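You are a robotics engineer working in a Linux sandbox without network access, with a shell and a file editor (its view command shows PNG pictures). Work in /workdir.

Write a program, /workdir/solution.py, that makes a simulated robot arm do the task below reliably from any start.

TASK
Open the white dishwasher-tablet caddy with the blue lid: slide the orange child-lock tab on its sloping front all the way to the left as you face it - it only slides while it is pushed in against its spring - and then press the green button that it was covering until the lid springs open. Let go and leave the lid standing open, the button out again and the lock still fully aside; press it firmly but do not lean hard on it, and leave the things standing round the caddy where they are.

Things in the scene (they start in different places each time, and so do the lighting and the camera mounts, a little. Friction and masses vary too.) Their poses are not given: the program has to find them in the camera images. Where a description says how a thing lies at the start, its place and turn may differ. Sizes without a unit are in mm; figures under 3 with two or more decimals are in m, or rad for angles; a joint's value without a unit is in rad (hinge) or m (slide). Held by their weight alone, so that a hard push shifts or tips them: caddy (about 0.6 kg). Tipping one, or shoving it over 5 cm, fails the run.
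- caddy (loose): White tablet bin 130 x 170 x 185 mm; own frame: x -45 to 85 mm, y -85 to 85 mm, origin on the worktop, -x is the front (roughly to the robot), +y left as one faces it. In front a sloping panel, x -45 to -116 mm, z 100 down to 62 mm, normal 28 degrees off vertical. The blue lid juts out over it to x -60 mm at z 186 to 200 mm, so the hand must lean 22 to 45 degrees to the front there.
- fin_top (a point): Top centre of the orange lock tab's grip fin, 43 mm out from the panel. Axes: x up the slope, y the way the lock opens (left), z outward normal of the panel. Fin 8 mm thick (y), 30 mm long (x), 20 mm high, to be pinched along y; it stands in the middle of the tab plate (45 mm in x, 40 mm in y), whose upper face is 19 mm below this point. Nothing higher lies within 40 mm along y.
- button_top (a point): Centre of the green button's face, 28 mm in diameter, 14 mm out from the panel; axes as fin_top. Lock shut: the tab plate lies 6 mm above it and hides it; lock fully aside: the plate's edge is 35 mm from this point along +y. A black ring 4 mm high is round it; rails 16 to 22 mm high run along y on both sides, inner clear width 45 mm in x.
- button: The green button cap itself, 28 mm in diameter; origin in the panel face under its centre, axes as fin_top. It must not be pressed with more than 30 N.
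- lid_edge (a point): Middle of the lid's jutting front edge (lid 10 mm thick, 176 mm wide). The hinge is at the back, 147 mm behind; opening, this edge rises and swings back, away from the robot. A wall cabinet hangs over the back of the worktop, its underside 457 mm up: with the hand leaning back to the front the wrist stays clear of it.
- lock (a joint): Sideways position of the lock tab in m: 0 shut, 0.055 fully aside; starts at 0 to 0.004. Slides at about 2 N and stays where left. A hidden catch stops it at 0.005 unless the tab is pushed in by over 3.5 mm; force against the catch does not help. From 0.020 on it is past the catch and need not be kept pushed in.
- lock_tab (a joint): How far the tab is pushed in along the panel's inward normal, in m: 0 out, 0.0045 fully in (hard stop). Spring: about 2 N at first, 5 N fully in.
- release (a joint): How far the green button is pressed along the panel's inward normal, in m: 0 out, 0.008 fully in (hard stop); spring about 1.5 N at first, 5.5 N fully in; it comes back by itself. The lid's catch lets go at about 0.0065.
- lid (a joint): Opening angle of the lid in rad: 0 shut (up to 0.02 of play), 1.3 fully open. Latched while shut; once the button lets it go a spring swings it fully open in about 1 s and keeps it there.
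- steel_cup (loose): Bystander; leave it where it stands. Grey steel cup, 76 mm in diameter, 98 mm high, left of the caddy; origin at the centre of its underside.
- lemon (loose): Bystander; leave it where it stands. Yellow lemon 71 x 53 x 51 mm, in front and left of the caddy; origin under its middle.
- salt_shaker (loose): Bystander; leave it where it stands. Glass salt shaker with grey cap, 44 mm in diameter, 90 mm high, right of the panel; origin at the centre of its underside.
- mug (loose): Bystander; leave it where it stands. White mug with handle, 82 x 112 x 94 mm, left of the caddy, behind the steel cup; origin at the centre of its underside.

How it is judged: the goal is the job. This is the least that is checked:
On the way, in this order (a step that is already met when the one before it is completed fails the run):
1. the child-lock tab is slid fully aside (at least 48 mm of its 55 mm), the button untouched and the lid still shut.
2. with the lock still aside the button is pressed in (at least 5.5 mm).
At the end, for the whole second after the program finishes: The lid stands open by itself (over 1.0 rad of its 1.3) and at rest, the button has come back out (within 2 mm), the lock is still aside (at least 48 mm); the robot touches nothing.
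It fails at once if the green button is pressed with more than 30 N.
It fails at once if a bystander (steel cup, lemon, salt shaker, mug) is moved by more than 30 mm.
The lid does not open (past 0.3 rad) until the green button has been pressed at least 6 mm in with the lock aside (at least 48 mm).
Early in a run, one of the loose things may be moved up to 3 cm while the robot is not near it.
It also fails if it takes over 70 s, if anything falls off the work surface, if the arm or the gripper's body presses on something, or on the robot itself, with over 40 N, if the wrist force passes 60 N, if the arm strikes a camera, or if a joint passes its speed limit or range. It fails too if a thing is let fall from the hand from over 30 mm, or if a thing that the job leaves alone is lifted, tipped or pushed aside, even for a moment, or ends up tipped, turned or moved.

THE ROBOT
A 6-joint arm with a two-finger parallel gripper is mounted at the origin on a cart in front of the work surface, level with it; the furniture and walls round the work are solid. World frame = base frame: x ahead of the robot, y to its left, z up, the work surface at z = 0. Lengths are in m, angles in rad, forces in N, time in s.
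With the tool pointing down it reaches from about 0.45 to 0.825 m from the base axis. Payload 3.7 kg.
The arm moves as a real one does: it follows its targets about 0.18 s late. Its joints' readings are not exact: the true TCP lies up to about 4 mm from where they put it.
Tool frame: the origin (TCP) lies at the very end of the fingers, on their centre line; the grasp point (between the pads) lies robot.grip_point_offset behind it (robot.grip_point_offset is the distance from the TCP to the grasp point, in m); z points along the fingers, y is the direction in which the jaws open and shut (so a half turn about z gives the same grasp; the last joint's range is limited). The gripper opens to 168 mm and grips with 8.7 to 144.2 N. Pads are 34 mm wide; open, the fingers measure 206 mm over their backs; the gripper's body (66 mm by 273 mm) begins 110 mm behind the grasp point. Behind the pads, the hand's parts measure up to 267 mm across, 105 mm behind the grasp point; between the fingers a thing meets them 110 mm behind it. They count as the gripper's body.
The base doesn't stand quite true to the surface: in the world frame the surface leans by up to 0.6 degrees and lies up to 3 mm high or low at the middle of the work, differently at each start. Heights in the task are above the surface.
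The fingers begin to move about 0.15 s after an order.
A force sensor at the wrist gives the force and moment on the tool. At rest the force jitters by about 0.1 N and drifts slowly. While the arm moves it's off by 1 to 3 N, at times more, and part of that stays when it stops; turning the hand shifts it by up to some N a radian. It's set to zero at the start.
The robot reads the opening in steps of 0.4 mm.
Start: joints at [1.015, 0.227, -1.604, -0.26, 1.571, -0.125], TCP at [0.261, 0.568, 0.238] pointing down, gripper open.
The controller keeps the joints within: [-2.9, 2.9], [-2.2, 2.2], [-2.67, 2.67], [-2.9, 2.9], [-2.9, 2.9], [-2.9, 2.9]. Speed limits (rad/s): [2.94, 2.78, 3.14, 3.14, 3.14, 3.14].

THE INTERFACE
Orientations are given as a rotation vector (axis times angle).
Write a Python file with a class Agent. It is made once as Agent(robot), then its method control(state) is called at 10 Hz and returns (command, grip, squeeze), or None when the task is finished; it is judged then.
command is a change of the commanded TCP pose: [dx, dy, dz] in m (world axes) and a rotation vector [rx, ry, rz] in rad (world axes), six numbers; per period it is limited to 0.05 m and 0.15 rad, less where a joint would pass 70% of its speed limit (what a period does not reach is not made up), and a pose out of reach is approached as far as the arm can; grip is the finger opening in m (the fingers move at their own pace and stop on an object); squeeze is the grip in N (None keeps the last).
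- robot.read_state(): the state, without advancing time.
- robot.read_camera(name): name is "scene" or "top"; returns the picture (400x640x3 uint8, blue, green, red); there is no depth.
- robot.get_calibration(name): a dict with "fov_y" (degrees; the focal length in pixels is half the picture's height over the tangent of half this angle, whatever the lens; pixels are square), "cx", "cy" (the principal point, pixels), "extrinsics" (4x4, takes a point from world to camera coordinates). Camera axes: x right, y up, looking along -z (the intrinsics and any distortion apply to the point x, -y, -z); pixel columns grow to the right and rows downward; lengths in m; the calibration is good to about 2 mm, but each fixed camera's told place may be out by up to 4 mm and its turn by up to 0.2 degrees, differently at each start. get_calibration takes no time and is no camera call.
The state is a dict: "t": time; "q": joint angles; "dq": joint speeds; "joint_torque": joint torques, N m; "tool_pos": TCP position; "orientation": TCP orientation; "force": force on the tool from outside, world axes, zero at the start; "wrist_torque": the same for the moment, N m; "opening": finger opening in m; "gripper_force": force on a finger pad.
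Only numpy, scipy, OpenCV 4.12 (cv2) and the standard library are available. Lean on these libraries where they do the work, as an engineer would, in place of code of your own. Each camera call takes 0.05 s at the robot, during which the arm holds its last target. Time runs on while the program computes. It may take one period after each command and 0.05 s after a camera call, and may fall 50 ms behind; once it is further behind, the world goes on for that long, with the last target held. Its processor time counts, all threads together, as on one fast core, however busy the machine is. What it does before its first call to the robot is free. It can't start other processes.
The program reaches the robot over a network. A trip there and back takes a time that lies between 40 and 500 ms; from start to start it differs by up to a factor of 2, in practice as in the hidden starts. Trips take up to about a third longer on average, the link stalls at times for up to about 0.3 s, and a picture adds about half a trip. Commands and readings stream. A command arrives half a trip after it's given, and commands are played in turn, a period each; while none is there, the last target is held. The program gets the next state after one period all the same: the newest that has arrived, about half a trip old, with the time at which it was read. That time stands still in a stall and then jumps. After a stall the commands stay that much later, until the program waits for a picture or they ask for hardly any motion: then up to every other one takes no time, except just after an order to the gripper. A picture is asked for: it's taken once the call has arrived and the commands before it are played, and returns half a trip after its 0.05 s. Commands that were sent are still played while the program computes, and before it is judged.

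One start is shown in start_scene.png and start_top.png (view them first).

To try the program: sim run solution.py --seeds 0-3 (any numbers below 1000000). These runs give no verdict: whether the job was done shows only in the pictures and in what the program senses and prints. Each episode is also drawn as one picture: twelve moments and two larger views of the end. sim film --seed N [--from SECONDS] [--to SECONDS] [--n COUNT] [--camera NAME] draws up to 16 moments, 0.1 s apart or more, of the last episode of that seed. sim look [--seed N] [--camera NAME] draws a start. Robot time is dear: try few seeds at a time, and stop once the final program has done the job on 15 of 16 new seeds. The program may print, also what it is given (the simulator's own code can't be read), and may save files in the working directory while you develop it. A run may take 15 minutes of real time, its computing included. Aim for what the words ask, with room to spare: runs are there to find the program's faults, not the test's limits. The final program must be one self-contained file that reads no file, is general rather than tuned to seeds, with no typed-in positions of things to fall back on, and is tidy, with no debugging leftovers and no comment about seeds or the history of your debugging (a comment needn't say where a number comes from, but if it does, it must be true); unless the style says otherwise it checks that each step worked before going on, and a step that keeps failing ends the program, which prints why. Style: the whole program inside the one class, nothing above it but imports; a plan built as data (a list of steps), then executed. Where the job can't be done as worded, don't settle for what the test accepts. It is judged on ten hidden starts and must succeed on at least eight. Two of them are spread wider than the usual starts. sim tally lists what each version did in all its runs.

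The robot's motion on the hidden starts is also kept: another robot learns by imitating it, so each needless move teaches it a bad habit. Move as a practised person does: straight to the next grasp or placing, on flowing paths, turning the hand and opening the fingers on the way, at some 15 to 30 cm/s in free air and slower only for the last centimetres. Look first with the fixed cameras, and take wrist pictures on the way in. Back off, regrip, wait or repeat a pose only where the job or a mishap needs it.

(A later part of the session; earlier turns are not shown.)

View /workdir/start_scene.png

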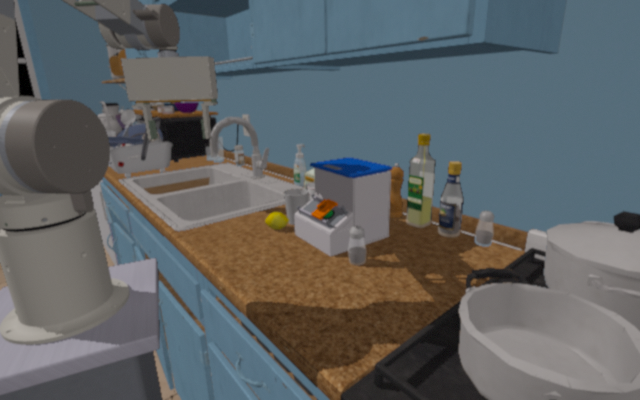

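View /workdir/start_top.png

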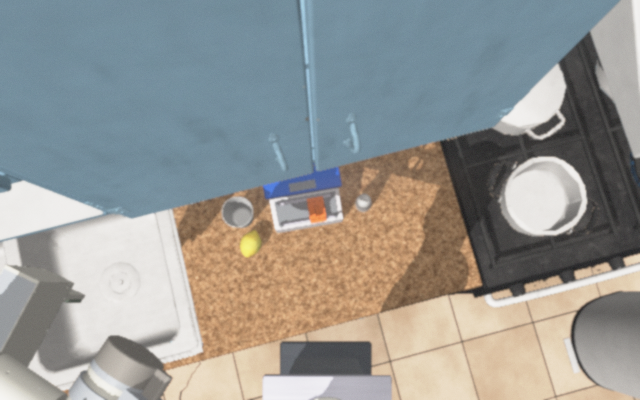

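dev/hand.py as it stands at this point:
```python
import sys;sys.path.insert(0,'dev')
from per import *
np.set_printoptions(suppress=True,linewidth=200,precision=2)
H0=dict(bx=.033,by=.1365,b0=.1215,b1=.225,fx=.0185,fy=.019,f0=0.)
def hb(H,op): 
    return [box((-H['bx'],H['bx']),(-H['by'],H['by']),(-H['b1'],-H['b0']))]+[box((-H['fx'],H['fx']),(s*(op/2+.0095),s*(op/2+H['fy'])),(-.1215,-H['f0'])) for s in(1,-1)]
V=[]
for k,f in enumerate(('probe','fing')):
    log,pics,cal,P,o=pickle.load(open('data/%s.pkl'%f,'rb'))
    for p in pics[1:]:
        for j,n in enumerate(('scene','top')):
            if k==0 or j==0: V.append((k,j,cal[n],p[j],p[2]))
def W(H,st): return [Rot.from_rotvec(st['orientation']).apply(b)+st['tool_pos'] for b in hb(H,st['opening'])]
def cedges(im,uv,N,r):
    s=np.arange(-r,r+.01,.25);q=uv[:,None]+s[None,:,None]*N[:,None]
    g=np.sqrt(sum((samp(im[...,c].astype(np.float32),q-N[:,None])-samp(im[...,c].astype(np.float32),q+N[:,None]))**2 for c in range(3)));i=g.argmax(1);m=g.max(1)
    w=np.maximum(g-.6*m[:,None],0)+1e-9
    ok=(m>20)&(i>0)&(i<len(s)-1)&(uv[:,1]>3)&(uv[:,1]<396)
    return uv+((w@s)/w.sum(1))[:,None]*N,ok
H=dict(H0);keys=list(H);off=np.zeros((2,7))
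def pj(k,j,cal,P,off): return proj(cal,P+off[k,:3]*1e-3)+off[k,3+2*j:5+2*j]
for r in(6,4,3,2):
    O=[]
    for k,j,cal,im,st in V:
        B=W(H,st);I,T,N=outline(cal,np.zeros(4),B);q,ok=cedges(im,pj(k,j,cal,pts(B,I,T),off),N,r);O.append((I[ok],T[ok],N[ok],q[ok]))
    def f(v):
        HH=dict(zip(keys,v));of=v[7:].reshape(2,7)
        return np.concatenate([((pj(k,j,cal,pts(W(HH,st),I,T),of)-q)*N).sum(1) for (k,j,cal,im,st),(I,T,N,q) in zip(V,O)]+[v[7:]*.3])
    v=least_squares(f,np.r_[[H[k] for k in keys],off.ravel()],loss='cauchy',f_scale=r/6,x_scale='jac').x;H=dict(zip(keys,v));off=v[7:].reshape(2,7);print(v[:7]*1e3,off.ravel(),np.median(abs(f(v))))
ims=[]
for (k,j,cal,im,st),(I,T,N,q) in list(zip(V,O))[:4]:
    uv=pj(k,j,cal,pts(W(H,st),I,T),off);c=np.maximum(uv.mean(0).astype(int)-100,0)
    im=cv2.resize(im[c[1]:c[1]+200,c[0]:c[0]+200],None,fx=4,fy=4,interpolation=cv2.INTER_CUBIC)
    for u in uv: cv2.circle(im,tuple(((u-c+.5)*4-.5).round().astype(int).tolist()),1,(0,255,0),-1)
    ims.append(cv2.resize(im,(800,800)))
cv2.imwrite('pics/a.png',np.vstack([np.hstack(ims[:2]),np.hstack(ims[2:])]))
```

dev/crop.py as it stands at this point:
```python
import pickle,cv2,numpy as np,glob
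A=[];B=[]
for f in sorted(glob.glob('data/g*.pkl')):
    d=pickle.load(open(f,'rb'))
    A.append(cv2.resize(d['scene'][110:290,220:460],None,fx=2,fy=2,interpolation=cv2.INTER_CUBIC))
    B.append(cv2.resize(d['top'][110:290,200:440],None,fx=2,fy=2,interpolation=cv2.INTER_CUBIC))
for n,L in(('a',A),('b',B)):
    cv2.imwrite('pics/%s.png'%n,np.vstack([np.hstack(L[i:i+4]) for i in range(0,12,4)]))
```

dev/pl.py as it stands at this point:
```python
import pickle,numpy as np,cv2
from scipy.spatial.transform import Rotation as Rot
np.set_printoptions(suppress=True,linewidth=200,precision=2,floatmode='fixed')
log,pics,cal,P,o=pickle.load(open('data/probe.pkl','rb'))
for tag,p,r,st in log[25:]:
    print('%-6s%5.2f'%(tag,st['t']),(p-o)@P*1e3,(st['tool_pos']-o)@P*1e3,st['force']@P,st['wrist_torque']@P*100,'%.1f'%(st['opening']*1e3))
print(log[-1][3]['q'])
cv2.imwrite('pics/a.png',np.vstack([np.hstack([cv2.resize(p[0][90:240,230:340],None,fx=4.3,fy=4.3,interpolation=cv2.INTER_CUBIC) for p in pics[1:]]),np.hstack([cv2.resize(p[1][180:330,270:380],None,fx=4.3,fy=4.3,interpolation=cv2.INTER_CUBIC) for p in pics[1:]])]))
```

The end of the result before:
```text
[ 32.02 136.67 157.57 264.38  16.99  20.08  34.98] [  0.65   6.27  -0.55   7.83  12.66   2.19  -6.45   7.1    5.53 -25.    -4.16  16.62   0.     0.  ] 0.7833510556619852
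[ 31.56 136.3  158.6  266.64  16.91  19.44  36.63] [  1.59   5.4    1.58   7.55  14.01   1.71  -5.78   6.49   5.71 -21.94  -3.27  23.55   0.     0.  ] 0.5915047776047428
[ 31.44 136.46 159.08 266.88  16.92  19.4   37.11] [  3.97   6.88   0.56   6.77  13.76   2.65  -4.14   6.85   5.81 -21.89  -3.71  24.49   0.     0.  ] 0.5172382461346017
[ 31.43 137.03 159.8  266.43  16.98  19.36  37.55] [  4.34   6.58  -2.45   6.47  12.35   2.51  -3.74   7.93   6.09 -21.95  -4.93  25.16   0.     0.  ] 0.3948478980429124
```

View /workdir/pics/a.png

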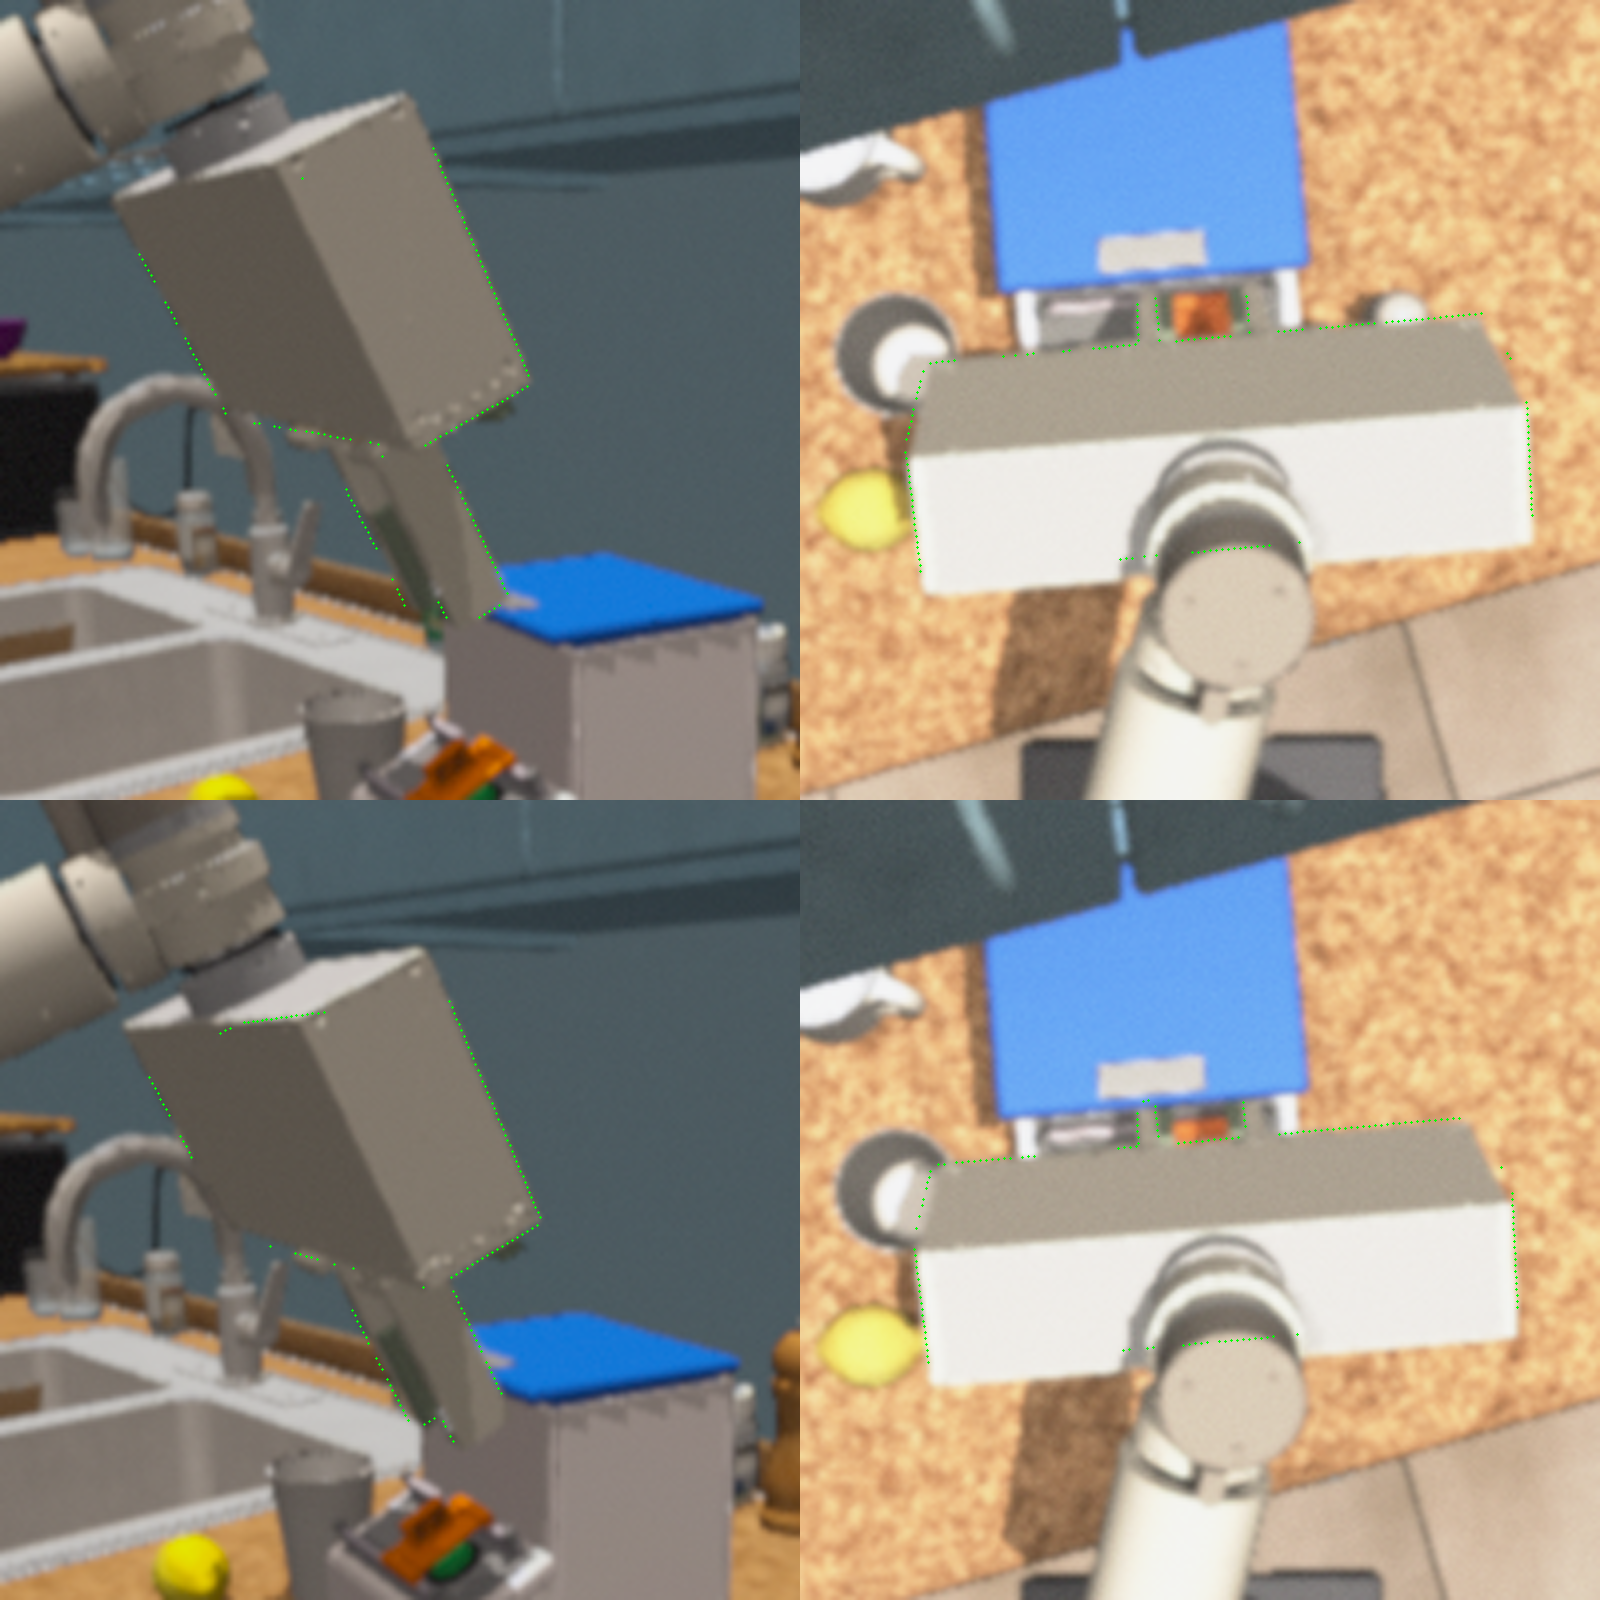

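```bash
cd /workdir; python3 - <<'E'
s=open('dev/hand.py').read()
s=s.replace("b1=.225","b1=.255").replace("-H['f0']","0*H['f0']").replace("[v[7:]*.3]","[np.repeat(v[7:]*.1,30),v[6:7]]").replace("(6,4,3,2)","(6,5,4,3,2,2)")
s=s.replace("B=W(H,st);I,T,N=outline(cal,np.zeros(4),B);","B=W(H,st);I,T,N=ol(cal,B);")
s=s.replace("H=dict(H0)","""def ol(cal,B):
    I,T,N=outline(cal,np.zeros(4),B);keep=I[:,0]>=8;I,T,N=list(I[keep]),list(T[keep]),list(N[keep])
    b=B[0];u=proj(cal,b);eye=np.linalg.inv(cal['extrinsics'])[:3,3]
    vis=lambda a,bit:(b[a]-b[a^bit])@(eye-b[a])>0
    for a in range(8):
        for bit in(1,2,4):
            if not a&bit and any(vis(a,o) for o in(1,2,4) if o!=bit):
                e=u[a|bit]-u[a];L=np.hypot(*e)
                for t in np.arange(2,L-2,2)/L: I.append((a,a|bit));T.append([t]);N.append(np.array([e[1],-e[0]])/L)
    return np.array(I),np.array(T),np.array(N)
H=dict(H0)""")
open('dev/hand.py','w').write(s)
E
python3 dev/hand.py
```

View /workdir/pics/a.png

```text
[ 33.29 136.25 125.97 259.56  17.01  20.     0.  ] [ 0.73  6.72  5.94  1.76  2.44  3.01  0.31  4.57  2.88 -1.   -2.43  0.28  0.    0.  ] 0.5258515846493037
[ 33.2  135.43 126.48 257.98  16.94  19.88   0.  ] [-0.78  8.01 13.09  2.48  5.    3.76 -0.04  3.53  1.99 -3.64 -1.49 -3.59  0.    0.  ] 0.4834814538164678
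[ 33.23 135.72 127.72 258.94  16.95  19.88   0.  ] [-0.08  7.5  10.01  2.05  3.65  3.5   0.11  3.96  2.06 -3.02 -2.1  -2.63  0.    0.  ] 0.4412818549555606
[ 33.33 136.4  129.27 260.19  16.93  19.79   0.  ] [ 1.08  6.99  3.96  1.43  1.    3.19  0.38  4.34  1.97 -1.69 -2.77 -0.39  0.    0.  ] 0.39617967666455145
[ 33.31 136.74 129.83 260.14  16.95  19.78  -0.  ] [ 1.5   6.45  1.92  1.08  0.05  2.92  0.59  4.45  2.08 -1.57 -2.87 -0.04  0.    0.  ] 0.33732360055592386
[ 33.31 136.82 129.86 259.94  16.95  19.78   0.  ] [ 1.45  6.37  1.59  1.07 -0.16  2.88  0.59  4.42  2.06 -1.6  -2.84 -0.1   0.    0.  ] 0.3384182105245487
```

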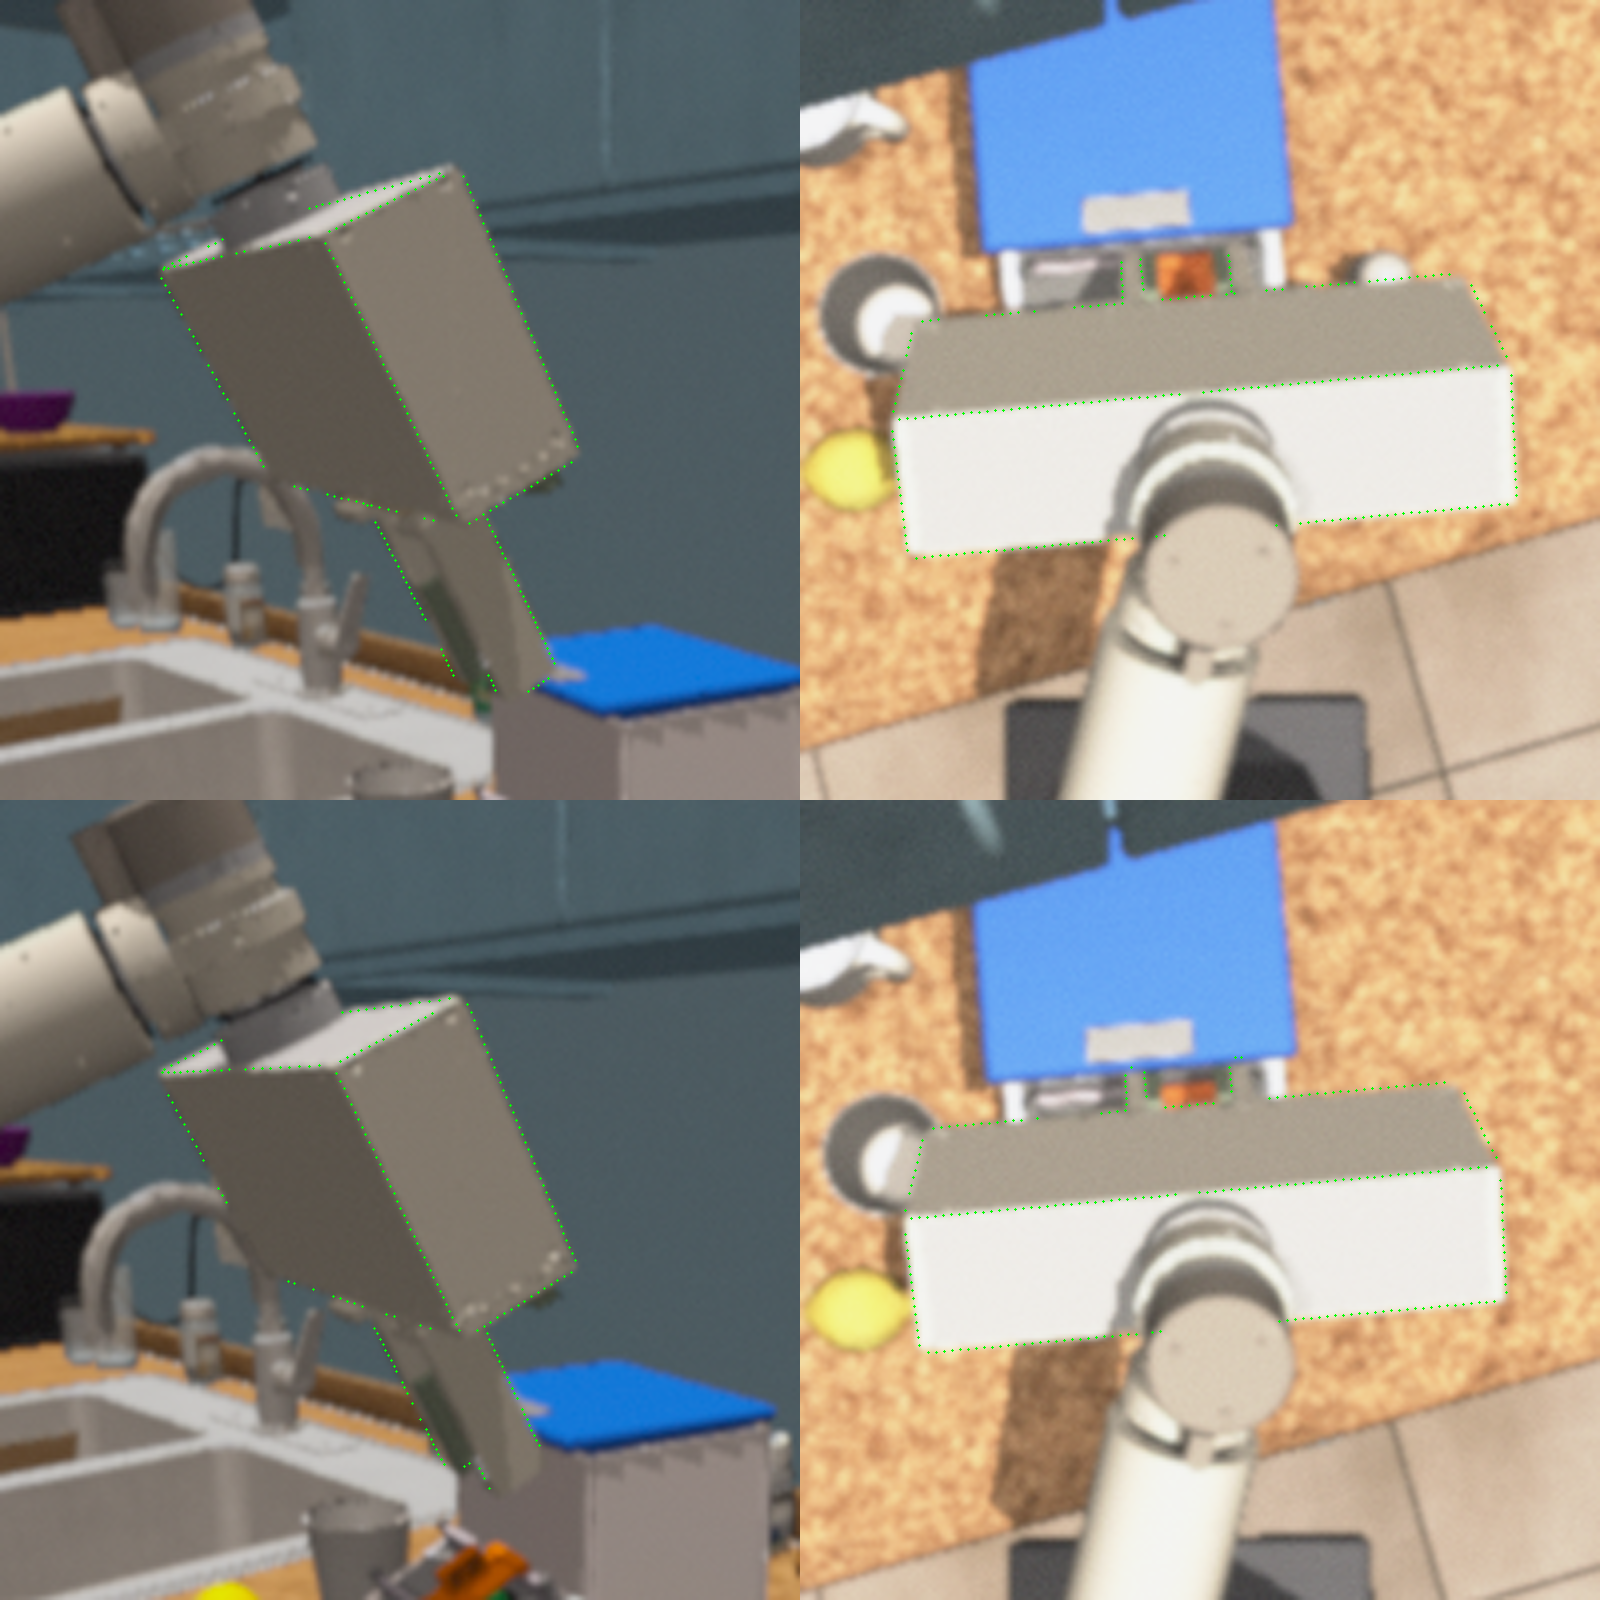

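```bash
cd /workdir; cat > solution.py <<'E'
import itertools

import cv2
import numpy as np
from scipy.ndimage import map_coordinates
from scipy.optimize import least_squares
from scipy.spatial.transform import Rotation


class Agent:
    """Opens the tablet caddy: pinch the lock's fin, push it in, slide it left, press the button.

    Box models of the lid, the lock tab and the hand are fitted to their edges in the two fixed
    cameras. With hand and caddy in the same pictures, camera and arm errors largely cancel.
    Panel coordinates: origin under the button, x up the slope, y to the left, z outwards.
    """

    class Failure(Exception):
        """A step did not have its effect."""

    DT = 0.1
    TRIES = 3
    DEADLINE = 55.0

    # The caddy: lid and hinge in its own frame, the rest in panel coordinates.
    SLOPE = np.radians(28.0)
    PANEL_ORIGIN = np.array([-0.0803, -0.028, 0.0815])
    LID = ((-0.060, 0.084), (-0.087, 0.087), (0.188, 0.196))
    HINGE = np.array([0.087, 0.0, 0.191])
    LID_OPEN = 1.3
    TAB = (((-0.0225, 0.0225), (-0.020, 0.020), (0.020, 0.024)),
           ((-0.015, 0.015), (-0.004, 0.004), (0.024, 0.043)),
           ((0.0225, 0.032), (-0.020, 0.020), (0.017, 0.022)),
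           ((-0.032, -0.0225), (-0.020, 0.020), (0.017, 0.022)))
    FIN_THICKNESS = 0.008
    TAB_TRAVEL, LOCK_TRAVEL = 0.0045, 0.055
    BUTTON_RADIUS, BUTTON_HEIGHT, BUTTON_TRAVEL = 0.014, 0.014, 0.008

    # The hand (tool frame) and the arm's links.
    BODY = ((-0.0333, 0.0333), (-0.1367, 0.1367), (-0.260, -0.130))
    FINGER_HALF_WIDTH, FINGER_THICKNESS = 0.017, 0.0195
    SHOULDER_HEIGHT, SIDE_OFFSET = 0.3096, 0.078
    UPPER_ARM, FOREARM, WRIST_LINK, TOOL_LENGTH = 0.3346, 0.3257, 0.2302, 0.3134
    MAX_ELBOW = 2.63

    # Working heights over the panel, jaw gap round the fin, grip force.
    STANDOFF, HOVER, PINCH_HEIGHT = 0.072, 0.048, 0.029
    JAW_GAP, SQUEEZE = 0.028, 25.0

    # The estimate: caddy place, turn and tilt, lock position, each camera's image shift in
    # pixels, and the true TCP minus the reported one.
    PLACE, YAW, TILT, LOCK, HAND = slice(0, 3), 3, slice(4, 6), 6, slice(11, 14)
    SHIFT = {"scene": slice(7, 9), "top": slice(9, 11)}
    PRIOR = np.array([0, 0, 0.002, 0, 0.005, 0.005, 0.0013, 1.3, 1.3, 1.3, 1.3, 0.002, 0.002, 0.002])
    EDGE_NOISE = 1.0

    def __init__(self, robot):
        self.robot = robot
        self.cal = {cam: robot.get_calibration(cam) for cam in self.SHIFT}
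        self.state = robot.read_state()
        self.pos = np.array(self.state["tool_pos"], float)
        self.rot = Rotation.from_rotvec(self.state["orientation"])
        self.grip = self.state["opening"]
        self.est = np.zeros(len(self.PRIOR))
        self.est[self.LOCK] = 0.002
        self.cov = np.diag(self.PRIOR ** 2)
        self.lean = self.SLOPE
        # Each step: its name, its action, and the step to take up again from if it fails.
        plan = [
            ("find the caddy", self.find_caddy, "find the caddy"),
            ("reach for the lock", self.reach, "find the caddy"),
            ("aim", self.aim, "aim"),
            ("pinch the fin", self.pinch_fin, "aim"),
            ("push the tab in", self.push_tab, "aim"),
            ("slide the lock aside", self.slide_lock, "aim"),
            ("move over the button", self.move_over_button, "aim"),
            ("press the button", self.press_button, "aim"),
            ("let the lid open", self.let_lid_open, "aim"),
        ]
        self.run = self.execute(plan)

    def control(self, state):
        self.state = state
        return next(self.run, None)

    def execute(self, plan):
        names = [name for name, _, _ in plan]
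        failures = dict.fromkeys(names, 0)
        index = 0
        while index < len(plan):
            name, action, resume = plan[index]
            try:
                yield from action()
                index += 1
            except self.Failure as why:
                failures[name] += 1
                print(f"Could not {name}: {why}.")
                if index > names.index("aim"):
                    yield from self.back_off()
                if failures[name] == self.TRIES or self.state["t"] > self.DEADLINE:
                    print(f"Giving up: '{name}' keeps failing.")
                    return
                index = names.index(resume)
        print("The lid stands open and the lock is aside.")

    # ------------------------------------------------------------------ steps

    def find_caddy(self):
        pictures = self.take("top", "scene")
        centre = self.lid_centre(pictures["scene"])
        self.est[:2] = centre[:2]
        self.est[self.YAW] = np.arctan2(centre[1], centre[0])
        self.locate(pictures, turn=np.radians(80))
        yield from self.hold(1)

    def reach(self):
        """One arc that stays above the lid and comes down in front of it."""
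        self.choose_lean()
        self.grip = self.JAW_GAP
        goal = self.at(0, self.est[self.LOCK], self.STANDOFF)
        yield from self.move(goal, 0.26, via=[goal + [0, 0, 0.15]], rot=self.hand_rotation())

    def aim(self):
        """Measure the hand against the caddy, which may have been moved since the first look."""
        yield from self.settle()
        self.locate(self.take("top", "scene"), turn=np.radians(15))
        self.choose_lean()

    def pinch_fin(self):
        if self.lock_is_aside():
            return
        lock = self.est[self.LOCK]
        height = self.PINCH_HEIGHT + self.FINGER_HALF_WIDTH * np.sin(self.SLOPE - self.lean)
        self.grip = self.JAW_GAP
        yield from self.move(self.at(0, lock, height), 0.06, via=[self.at(0, lock, 0.066)] * 2,
                             rot=self.hand_rotation())
        self.grip = 0.0
        yield from self.wait(lambda: self.state["opening"] < self.FIN_THICKNESS + 0.003
                             and self.state["gripper_force"] > 0.5 * self.SQUEEZE, 2.0)
        if abs(self.state["opening"] - self.FIN_THICKNESS) > 0.003:
            raise self.Failure(f"the jaws stopped at {1e3 * self.state['opening']:.1f} mm")
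        self.pinch = np.array([0, lock, height])

    def push_tab(self):
        if self.lock_is_aside():
            return
        yield from self.hold(6)
        yield from self.move(self.at(*self.pinch - [0, 0, self.TAB_TRAVEL + 0.0015]), 0.005)
        yield from self.hold(8)

    def slide_lock(self):
        if self.lock_is_aside():
            return
        x, lock, z = self.pinch
        depth = self.TAB_TRAVEL + 0.0015
        yield from self.move(self.at(x, self.LOCK_TRAVEL + 0.0005, z - 0.003), 0.045,
                             via=[self.at(x, 0.025, z - depth), self.at(x, 0.035, z - depth)])
        yield from self.hold(8)

    def move_over_button(self):
        self.grip = self.JAW_GAP
        yield from self.hold(3)
        _, y, _ = self.in_panel(self.pos)
        x, rise = self.press_offset()
        top = self.HOVER + rise + 0.012
        yield from self.move(self.at(x, 0, self.HOVER + rise), 0.10,
                             via=[self.at(0, y, top), self.at(0, y, top), self.at(x, 0.02, top)],
                             close_at=0.6, rot=self.hand_rotation())
        yield from self.settle()
        self.check_lock()

    def press_button(self):
        x, rise = self.press_offset()
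        face = self.BUTTON_HEIGHT + rise
        yield from self.move(self.at(x, 0, face + 0.004), 0.06)
        yield from self.hold(5)
        rest = self.push()
        for z in np.arange(face + 0.004, face - 0.011, -0.0004):
            yield self.command(self.at(x, 0, z))
            if self.push() - rest > 9:
                break
        yield from self.hold(6)

    def let_lid_open(self):
        x, _ = self.press_offset()
        yield from self.move(self.at(x, 0, self.STANDOFF), 0.08)
        yield from self.hold(6)
        picture = self.take("scene")["scene"]
        if self.lid_cover(picture, self.LID_OPEN) < 0.5 or self.lid_cover(picture, 0.0) > 0.5:
            raise self.Failure("the lid is not standing open")

    def back_off(self):
        """Let go and rise straight out of the panel to where the cameras can see it."""
        if self.grip == 0 and self.state["opening"] > 0.003:
            self.grip = self.JAW_GAP
            yield from self.hold(4)
        x, y, _ = self.in_panel(self.pos)
        yield from self.move(self.at(x, y, self.STANDOFF), 0.08)

    # ------------------------------------------------------------------ motion

    def command(self, pos, rot=None):
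        rot = self.rot if rot is None else rot
        change = np.r_[pos - self.pos, (rot * self.rot.inv()).as_rotvec()]
        self.pos, self.rot = pos, rot
        return change, self.grip, self.SQUEEZE

    def hold(self, periods):
        for _ in range(periods):
            yield self.command(self.pos)

    def wait(self, condition, seconds):
        for _ in range(round(seconds / self.DT)):
            if condition():
                return
            yield self.command(self.pos)

    def settle(self):
        """Give the arm the time by which it trails its target."""
        yield from self.hold(3)

    def move(self, goal, speed, via=(), rot=None, close_at=None):
        """Follow a Bezier curve at a mean speed, easing in and out and turning on the way."""
        curve = np.array([self.pos, *via, goal])[:, None]
        t = np.linspace(0, 1, 60)[:, None]
        while len(curve) > 1:
            curve = (1 - t) * curve[:-1] + t * curve[1:]
        curve = curve[0]
        length = np.r_[0, np.cumsum(np.linalg.norm(np.diff(curve, axis=0), axis=1))]
        start = self.rot
        turn = np.zeros(3) if rot is None else (rot * start.inv()).as_rotvec()
        periods = int(np.ceil(max(length[-1] / speed, np.linalg.norm(turn) / 0.5, 0.3) / self.DT))
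        for u in np.arange(1, periods + 1) / periods:
            share = u * u * (3 - 2 * u)
            if close_at is not None and share >= close_at:
                self.grip = 0.0
            pos = np.array([np.interp(share * length[-1], length, c) for c in curve.T])
            yield self.command(pos, Rotation.from_rotvec(share * turn) * start)

    def panel_rotation(self):
        return self.caddy_rotation(self.est) * Rotation.from_rotvec([0, -self.SLOPE, 0])

    def at(self, x, y, z):
        """The target that puts the true TCP at a point given in panel coordinates."""
        origin = self.place(self.est, self.PANEL_ORIGIN)
        return origin + self.panel_rotation().apply([x, y, z]) - self.est[self.HAND]

    def in_panel(self, pos):
        return self.panel_rotation().inv().apply(pos - self.at(0, 0, 0))

    def push(self):
        """Wrist force along the panel's outward normal."""
        return self.panel_rotation().inv().apply(self.state["force"])[2]

    def hand_rotation(self):
        return self.caddy_rotation(self.est) * Rotation.from_euler("xy", [np.pi, -self.lean])

    def elbow_fold(self, pos, rot):
        axis = rot.apply([0, 0, 1])
        wrist = pos - self.TOOL_LENGTH * axis
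        base = np.arctan2(wrist[1], wrist[0]) - np.arcsin(self.SIDE_OFFSET / np.hypot(*wrist[:2]))
        side = np.array([-np.sin(base), np.cos(base), 0])
        link = np.cross(axis, side)
        span = (wrist - self.WRIST_LINK * link / np.linalg.norm(link)
                - self.SIDE_OFFSET * side - [0, 0, self.SHOULDER_HEIGHT])
        cosine = (span @ span - self.UPPER_ARM ** 2 - self.FOREARM ** 2) / (2 * self.UPPER_ARM * self.FOREARM)
        return np.arccos(np.clip(cosine, -1, 1))

    def choose_lean(self):
        """Lean as nearly square to the panel as the elbow allows everywhere in the job."""
        points = [self.at(0, y, z) for y in (0, self.LOCK_TRAVEL) for z in (0.03, self.STANDOFF)]
        points.append(self.at(0, 0, 0.008))
        reachable = None
        for self.lean in np.linspace(0, self.SLOPE, 15):
            rot = self.hand_rotation()
            if max(self.elbow_fold(p, rot) for p in points) > self.MAX_ELBOW:
                break
            reachable = self.lean
        if reachable is None:
            raise self.Failure("the caddy stands too close to the robot's base")
        self.lean = reachable

    def press_offset(self):
        """For shut fingers askew to the panel: the TCP's x that centres them between the rails,
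        and its height over their lowest point on the button."""
        skew = self.SLOPE - self.lean
        x = -0.005 * np.tan(skew)
        return x, min(self.FINGER_HALF_WIDTH * np.sin(skew), (self.BUTTON_RADIUS - x) * np.tan(skew))

    # ------------------------------------------------------------------ models

    @staticmethod
    def corners(box):
        return np.array(list(itertools.product(*box)), float)

    def caddy_rotation(self, est):
        return Rotation.from_euler("zxy", [est[self.YAW], *est[self.TILT]])

    def place(self, est, points):
        return self.caddy_rotation(est).apply(points) + est[self.PLACE]

    def hand_boxes(self):
        gap = self.state["opening"] / 2
        width = (-self.FINGER_HALF_WIDTH, self.FINGER_HALF_WIDTH)
        backs = np.array([gap + self.FINGER_THICKNESS / 2, gap + self.FINGER_THICKNESS])
        boxes = [self.BODY] + [(width, side * backs, (self.BODY[2][1], 0)) for side in (1, -1)]
        points = np.vstack([self.corners(box) for box in boxes])
        return Rotation.from_rotvec(self.state["orientation"]).apply(points) + self.state["tool_pos"]

    def shapes(self):
        """Box corners of each part: lid and tab (lock shut) on the caddy, hand as reported."""
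        tab = np.vstack([self.corners(box) for box in self.TAB])
        tab = Rotation.from_rotvec([0, -self.SLOPE, 0]).apply(tab) + self.PANEL_ORIGIN
        return {"lid": self.corners(self.LID), "tab": tab, "hand": self.hand_boxes()}

    def in_world(self, est, part, points):
        if part == "hand":
            return points + est[self.HAND]
        return self.place(est, points + [0, est[self.LOCK] * (part == "tab"), 0])

    def focal(self, cam):
        return 200 / np.tan(np.radians(self.cal[cam]["fov_y"]) / 2)

    def project(self, est, cam, points):
        cal = self.cal[cam]
        local = points @ cal["extrinsics"][:3, :3].T + cal["extrinsics"][:3, 3]
        pixels = self.focal(cam) * local[..., :2] / local[..., 2:] * [-1, 1]
        return pixels + [cal["cx"], cal["cy"]] + est[self.SHIFT[cam]]

    def hulls(self, est, cam, part, shape):
        """For each box of a part: its outline's corners in 3-D, in pixels, and outward normals."""
        pixels = self.project(est, cam, self.in_world(est, part, shape))
        found = []
        for points, uv in zip(shape.reshape(-1, 8, 3), pixels.reshape(-1, 8, 2)):
            order = cv2.convexHull(uv.astype(np.float32), returnPoints=False).ravel()
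            order = np.r_[order, order[0]]
            normals = np.diff(uv[order], axis=0)[:, ::-1] * [1, -1]
            found.append((points[order], uv[order], normals / np.linalg.norm(normals, axis=1)[:, None]))
        return found

    @staticmethod
    def outside(pixels, hulls, margin):
        free = np.ones(len(pixels), bool)
        for _, uv, normals in hulls:
            free &= (pixels @ normals.T - (uv[:-1] * normals).sum(1)).max(1) > margin
        return free

    def outline(self, est, cam, part, shapes):
        """Points along a part's visible silhouette, with their outward normals in the picture."""
        own = self.hulls(est, cam, part, shapes[part])
        hand = [] if part == "hand" else self.hulls(est, cam, "hand", shapes["hand"])
        spacing = 3.0 if part == "hand" else 1.5
        found = []
        for k, (points, uv, normals) in enumerate(own):
            lengths = np.linalg.norm(np.diff(uv, axis=0), axis=1)
            shares = [np.arange(1.5, length - 1.4, spacing) / length for length in lengths]
            edge = np.repeat(np.arange(len(lengths)), [len(s) for s in shares])
            t = np.concatenate(shares)[:, None]
            probe = (1 - t) * uv[edge] + t * uv[edge + 1] + normals[edge]
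            keep = self.outside(probe, own[:k] + own[k + 1:], 0.5) & self.outside(probe, hand, 4.0)
            found.append(np.c_[(1 - t) * points[edge] + t * points[edge + 1], normals[edge]][keep])
        found = np.vstack(found)
        return found[:, :3], found[:, 3:]

    # ------------------------------------------------------------------ vision

    def take(self, *cams):
        pictures = {cam: self.robot.read_camera(cam).astype(np.float32) for cam in cams}
        self.state = self.robot.read_state()
        return pictures

    @staticmethod
    def colour(picture, part):
        """How blue (lid) or how orange (tab) each pixel is."""
        blue = picture[..., 0] - picture[..., 2]
        return np.maximum(blue if part == "lid" else -blue, 0)

    @staticmethod
    def blue_mask(picture):
        hsv = cv2.cvtColor(picture.astype(np.uint8), cv2.COLOR_BGR2HSV)
        return cv2.inRange(hsv, (101, 150, 35), (122, 255, 255))

    @staticmethod
    def lookup(image, pixels):
        index = np.rint(pixels).astype(int)
        return image[index[..., 1].clip(0, image.shape[0] - 1), index[..., 0].clip(0, image.shape[1] - 1)]

    def lid_centre(self, picture):
        """Where the scene camera's ray through the largest blue patch meets the lid's height."""
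        count, _, stats, centres = cv2.connectedComponentsWithStats(self.blue_mask(picture))
        if count < 2 or stats[1:, cv2.CC_STAT_AREA].max() < 200:
            raise self.Failure("no blue lid in the picture")
        u, v = centres[1 + stats[1:, cv2.CC_STAT_AREA].argmax()]
        cal = self.cal["scene"]
        pose = np.linalg.inv(cal["extrinsics"])
        ray = pose[:3, :3] @ [u - cal["cx"], cal["cy"] - v, -self.focal("scene")]
        return pose[:3, 3] + ray * (np.mean(self.LID[2]) - pose[2, 3]) / ray[2]

    def contrast(self, est, colours, shapes, offsets):
        """Colour contrast across the outlines, for the parts moved by each of the offsets."""
        score = np.zeros(len(offsets))
        for (cam, part), image in colours.items():
            points, normals = self.outline(est, cam, part, shapes)
            if len(points) < 6:
                continue
            every = 1 + len(points) // 40
            points, normals = self.in_world(est, part, points[::every]), normals[::every]
            centre = points.mean(0)
            slip = self.project(est, cam, centre + offsets) - self.project(est, cam, centre)
            pixels = self.project(est, cam, points) + slip[:, None]
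            step = self.lookup(image, pixels - 2 * normals) - self.lookup(image, pixels + 2 * normals)
            score += step.clip(0, 100).mean(1)
        return score

    def search_caddy(self, pictures, shapes, turn):
        colours = {(cam, part): self.colour(picture, part)
                   for cam, picture in pictures.items() for part in ("lid", "tab")}
        grid = np.arange(-0.048, 0.049, 0.004)
        offsets = np.array(list(itertools.product(grid, grid, [0])))
        trials = []
        for yaw in np.linspace(-turn, turn, 2 * round(turn / np.radians(6)) + 1):
            est = self.est.copy()
            est[self.YAW] += yaw
            score = self.contrast(est, colours, shapes, offsets)
            est[self.PLACE] += offsets[score.argmax()]
            trials.append((score.max(), est))
        self.est = max(trials, key=lambda trial: trial[0])[1]

    def search_lock(self, pictures, shapes):
        colours = {(cam, "tab"): self.colour(picture, "tab") for cam, picture in pictures.items()}
        locks = np.linspace(0, self.LOCK_TRAVEL, 23)
        offsets = np.outer(locks - self.est[self.LOCK], self.panel_rotation().apply([0, 1, 0]))
        self.est[self.LOCK] = locks[self.contrast(self.est, colours, shapes, offsets).argmax()]

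    def edge_channels(self, cam, picture, part):
        """Images in which a part is brighter than its surroundings (the hand: just different).
        From the side, the colour that a part lacks marks its lit and shaded faces alike."""
        if part == "hand":
            return cv2.split(picture)
        if cam == "scene":
            return [-picture[..., 2 if part == "lid" else 0]]
        return [self.colour(picture, part)]

    def find_edges(self, est, cam, part, channels, shapes, reach):
        """The strongest edge within reach of each outline point, to a fraction of a pixel."""
        points, normals = self.outline(est, cam, part, shapes)
        pixels = self.project(est, cam, self.in_world(est, part, points))
        along = np.arange(-reach - 1, reach + 1.01, 0.25)
        u, v = np.moveaxis(pixels[:, None] + along[:, None] * normals[:, None], -1, 0)
        profiles = np.array([map_coordinates(c, [v, u], order=1, mode="nearest") for c in channels])
        steps = profiles[..., :-8] - profiles[..., 8:]
        steps = np.linalg.norm(steps, axis=0) if part == "hand" else steps[0]
        peak, where = steps.max(1), steps.argmax(1)
        weight = np.maximum(steps - 0.6 * peak[:, None], 1e-9)
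        pixels = pixels + (weight @ along[4:-4] / weight.sum(1))[:, None] * normals
        good = (peak > 20) & (where > 0) & (where < steps.shape[1] - 1)
        return points[good], normals[good], pixels[good]

    def refine(self, pictures, shapes, parts):
        """Update the estimate and its covariance from edges; returns each part's matched count."""
        channels = {(cam, part): self.edge_channels(cam, picture, part)
                    for cam, picture in pictures.items() for part in parts}
        prior, root = self.est.copy(), np.linalg.cholesky(self.cov)

        def misfit(est):
            return {(cam, part): ((self.project(est, cam, self.in_world(est, part, points)) - pixels)
                                  * normals).sum(1) for (cam, part), (points, normals, pixels) in edges.items()}

        def residuals(change):
            errors = np.concatenate(list(misfit(prior + root @ change).values()))
            return np.r_[errors / (1 + (errors / scale) ** 2) ** 0.35 / self.EDGE_NOISE, change]

        change = np.zeros(len(prior))
        for reach, scale in ((5, 2.0), (3, 1.0), (2, 0.7)):
            edges = {key: self.find_edges(prior + root @ change, *key, images, shapes, reach)
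                     for key, images in channels.items()}
            fit = least_squares(residuals, change, max_nfev=4, x_scale="jac")
            change = fit.x
        self.est = prior + root @ change
        self.cov = root @ np.linalg.inv(fit.jac.T @ fit.jac) @ root.T
        matched = dict.fromkeys(parts, 0)
        for (_, part), errors in misfit(self.est).items():
            matched[part] += int((np.abs(errors) < 1).sum())
        return matched

    def loosen(self, index, sigma):
        self.cov[index, index] += sigma ** 2

    def locate(self, pictures, turn):
        """Find the caddy afresh near its last place and, once the hand is by it, the hand too."""
        shapes = self.shapes()
        near = np.linalg.norm(self.state["tool_pos"][:2] - self.est[:2]) < 0.25
        self.search_caddy(pictures, shapes, turn)
        self.loosen([0, 1], 0.02)
        self.loosen(self.YAW, 0.2)
        if self.est[self.LOCK] > 0.01:
            self.loosen(self.LOCK, 0.005)
        matched = self.refine(pictures, shapes, ("lid", "tab", "hand") if near else ("lid", "tab"))
        if matched["lid"] < 40 or matched["tab"] < 12:
            raise self.Failure("the caddy's outline is not clear in the pictures")

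    def lock_is_aside(self):
        return self.est[self.LOCK] > self.LOCK_TRAVEL - 0.004

    def check_lock(self):
        pictures, shapes = self.take("scene"), self.shapes()
        self.search_lock(pictures, shapes)
        self.loosen([0, 1], 0.0007)
        self.loosen(self.YAW, 0.01)
        self.loosen(self.LOCK, 0.01)
        matched = self.refine(pictures, shapes, ("lid", "tab"))
        if matched["lid"] < 25:
            raise self.Failure("the caddy has shifted")
        if not self.lock_is_aside():
            raise self.Failure(f"the lock is only {1e3 * self.est[self.LOCK]:.0f} mm aside")

    def lid_cover(self, picture, angle):
        """The blue share of where the lid would show at an opening angle, the hand left out."""
        plane = self.corners((np.linspace(-0.055, 0.02, 8), np.linspace(-0.075, 0.075, 12), [self.HINGE[2]]))
        plane = Rotation.from_rotvec([0, angle, 0]).apply(plane - self.HINGE) + self.HINGE
        pixels = self.project(self.est, "scene", self.place(self.est, plane))
        pixels = pixels[self.outside(pixels, self.hulls(self.est, "scene", "hand", self.hand_boxes()), 2.0)]
        return np.count_nonzero(self.lookup(self.blue_mask(picture), pixels)) / max(len(pixels), 1)
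E
cat > dev/wrap.py <<'E'

Base=Agent
import pickle,glob,time
class Agent(Base):
    def __init__(s,r):
        s.log=[];s.pics=[];s.fits=[];s.tag='';super().__init__(r)
    def execute(s,plan):
        def w(n,a):
            def g():
                s.tag=n;yield from a()
            return g
        return super().execute([(n,w(n,a),r) for n,a,r in plan])
    def take(s,*c):
        p=super().take(*c);s.pics.append(({k:v.astype(np.uint8) for k,v in p.items()},s.state,s.est.copy(),s.cov.copy()));return p
    def refine(s,p,sh,parts):
        t=time.process_time();m=super().refine(p,sh,parts);s.fits.append(s.est.copy())
        print('%.1f'%s.state['t'],' '.join('%.1f'%v for v in s.est*([1e3]*3+[57.3]*3+[1e3]+[1]*4+[1e3]*3)),m,'%.2fs'%(time.process_time()-t));return m
    def lid_cover(s,p,a):
        v=super().lid_cover(p,a);print('cover',a,round(v,2));return v
    def control(s,st):
        c=super().control(st);P=s.panel_rotation().inv()
        s.log.append((s.tag,st,s.in_panel(s.pos),s.in_panel(st['tool_pos']),P.apply(st['force']),P.apply(st['wrist_torque']),s.lean,s.press_offset(),s.grip))
        if c is None:
            k=len(glob.glob('/workdir/data/r*.pkl'));print('log',k,'lean %.0f'%np.degrees(s.lean),'q3 %.3f'%min(l[1]['q'][2] for l in s.log))
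            pickle.dump((s.log,s.pics,s.fits,s.cal),open('/workdir/data/r%03d.pkl'%k,'wb'))
        return c
E
cat > dev/run.sh <<'E'
cd /workdir; cat solution.py dev/wrap.py > dev/dbg.py; sim run dev/dbg.py --seeds $1
E
cat > dev/off.py <<'E'
import sys;sys.path.insert(0,'.')
import pickle,glob,time,numpy as np
from solution import Agent
np.set_printoptions(suppress=True,linewidth=200,precision=1)
U=np.array([1e3]*3+[57.3]*3+[1e3]+[1]*4+[1e3]*3)
class R:
    def __init__(s,d): s.d=d
    def get_calibration(s,n): return s.d[n+'_cal']
    def read_state(s): return s.d['state']
    def read_camera(s,n): return s.d[n]
if __name__=='__main__':
  for f in sorted(glob.glob('data/g*.pkl')):
    a=Agent(R(pickle.load(open(f,'rb'))));t=time.time();list(a.find_caddy());a.choose_lean();print(a.est*U,round(np.degrees(a.lean)),'%.2f'%(time.time()-t))
  log,pics,cal,P,o=pickle.load(open('data/probe.pkl','rb'))
  for p in pics[1:]:
    r=R({'scene_cal':cal['scene'],'top_cal':cal['top'],'scene':pics[0][0],'top':pics[0][1],'state':pics[0][2]});a=Agent(r);list(a.find_caddy())
    r.d.update(scene=p[0],top=p[1],state=p[2]);t=time.time();list(a.aim());print(a.est*U,a.in_panel(p[2]['tool_pos'])*1e3,'%.2f'%(time.time()-t))
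E
OMP_NUM_THREADS=1 python3 dev/off.py
```

```text
[ 648.9 -124.3    1.    -0.4    0.4    0.4    1.     0.3   -1.5    0.3    0.5    0.     0.     0. ] 28 0.21
[580.1  97.7   0.1  41.4  -0.2   0.2   3.2   1.2   0.   -0.1   1.5   0.    0.    0. ] 24 0.20
[ 536.2 -138.3   -2.3  -24.2    0.6    0.     1.5   -1.5   -0.3   -0.5   -1.7    0.     0.     0. ] 12 0.20
[598.5 -73.8  -0.7  27.3  -0.3  -0.2   1.    0.    0.5   1.3   0.2   0.    0.    0. ] 28 0.23
[576.8  32.4   0.6  24.1  -0.3   0.4   1.9   0.4  -1.4   1.4   1.5   0.    0.    0. ] 16 0.20
[560.   26.1  -1.    3.9   0.3   0.2   2.6   0.5  -0.3  -0.    0.7   0.    0.    0. ] 12 0.20
[600.3 -15.5   2.   19.9  -0.2   0.5   2.9   0.   -1.    1.6   1.1   0.    0.    0. ] 20 0.21
[591.4 -92.2  -0.4 -21.3   0.6  -0.1   1.8  -0.1  -0.1  -0.4  -0.8   0.    0.    0. ] 18 0.22
[576.4  15.8  -0.2  13.    0.    0.3   4.    0.6  -0.4   0.5   1.2   0.    0.    0. ] 14 0.21
[ 591.2 -166.1   -0.    -8.8    0.2    0.5    1.2   -1.3   -0.6    0.9   -0.6    0.     0.     0. ] 22 0.23
[649.5 -93.9   0.2   1.3   0.3   0.6   1.7   0.6  -1.4   0.6   1.3   0.    0.    0. ] 28 0.21
[556.2  87.3  -1.5  28.   -0.4   0.2   1.9   0.4   0.6   0.7   1.2   0.    0.    0. ] 14 0.22
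[558.1  27.   -2.4   3.9   0.3   0.2   2.6   1.   -0.8   0.4  -0.   -0.4   1.8   1.3] [ 52.9   3.7 111.4] 0.12
[564.2  27.4  -2.    4.    0.3   0.2   2.6   0.9  -0.7   0.4   0.   -0.2   1.8   0.8] [48.5  3.5 72.5] 0.12
[565.6  26.9  -1.8   3.9   0.3   0.2   2.6   0.8  -0.6   0.2   0.1  -0.2   1.5   0.6] [47.1  3.6 50.7] 0.11
[565.5  27.5  -2.    4.1   0.3   0.2   2.6   1.   -0.7   0.4   0.   -0.3   1.9   0.8] [ 46.7   4.  114.1] 0.11
```

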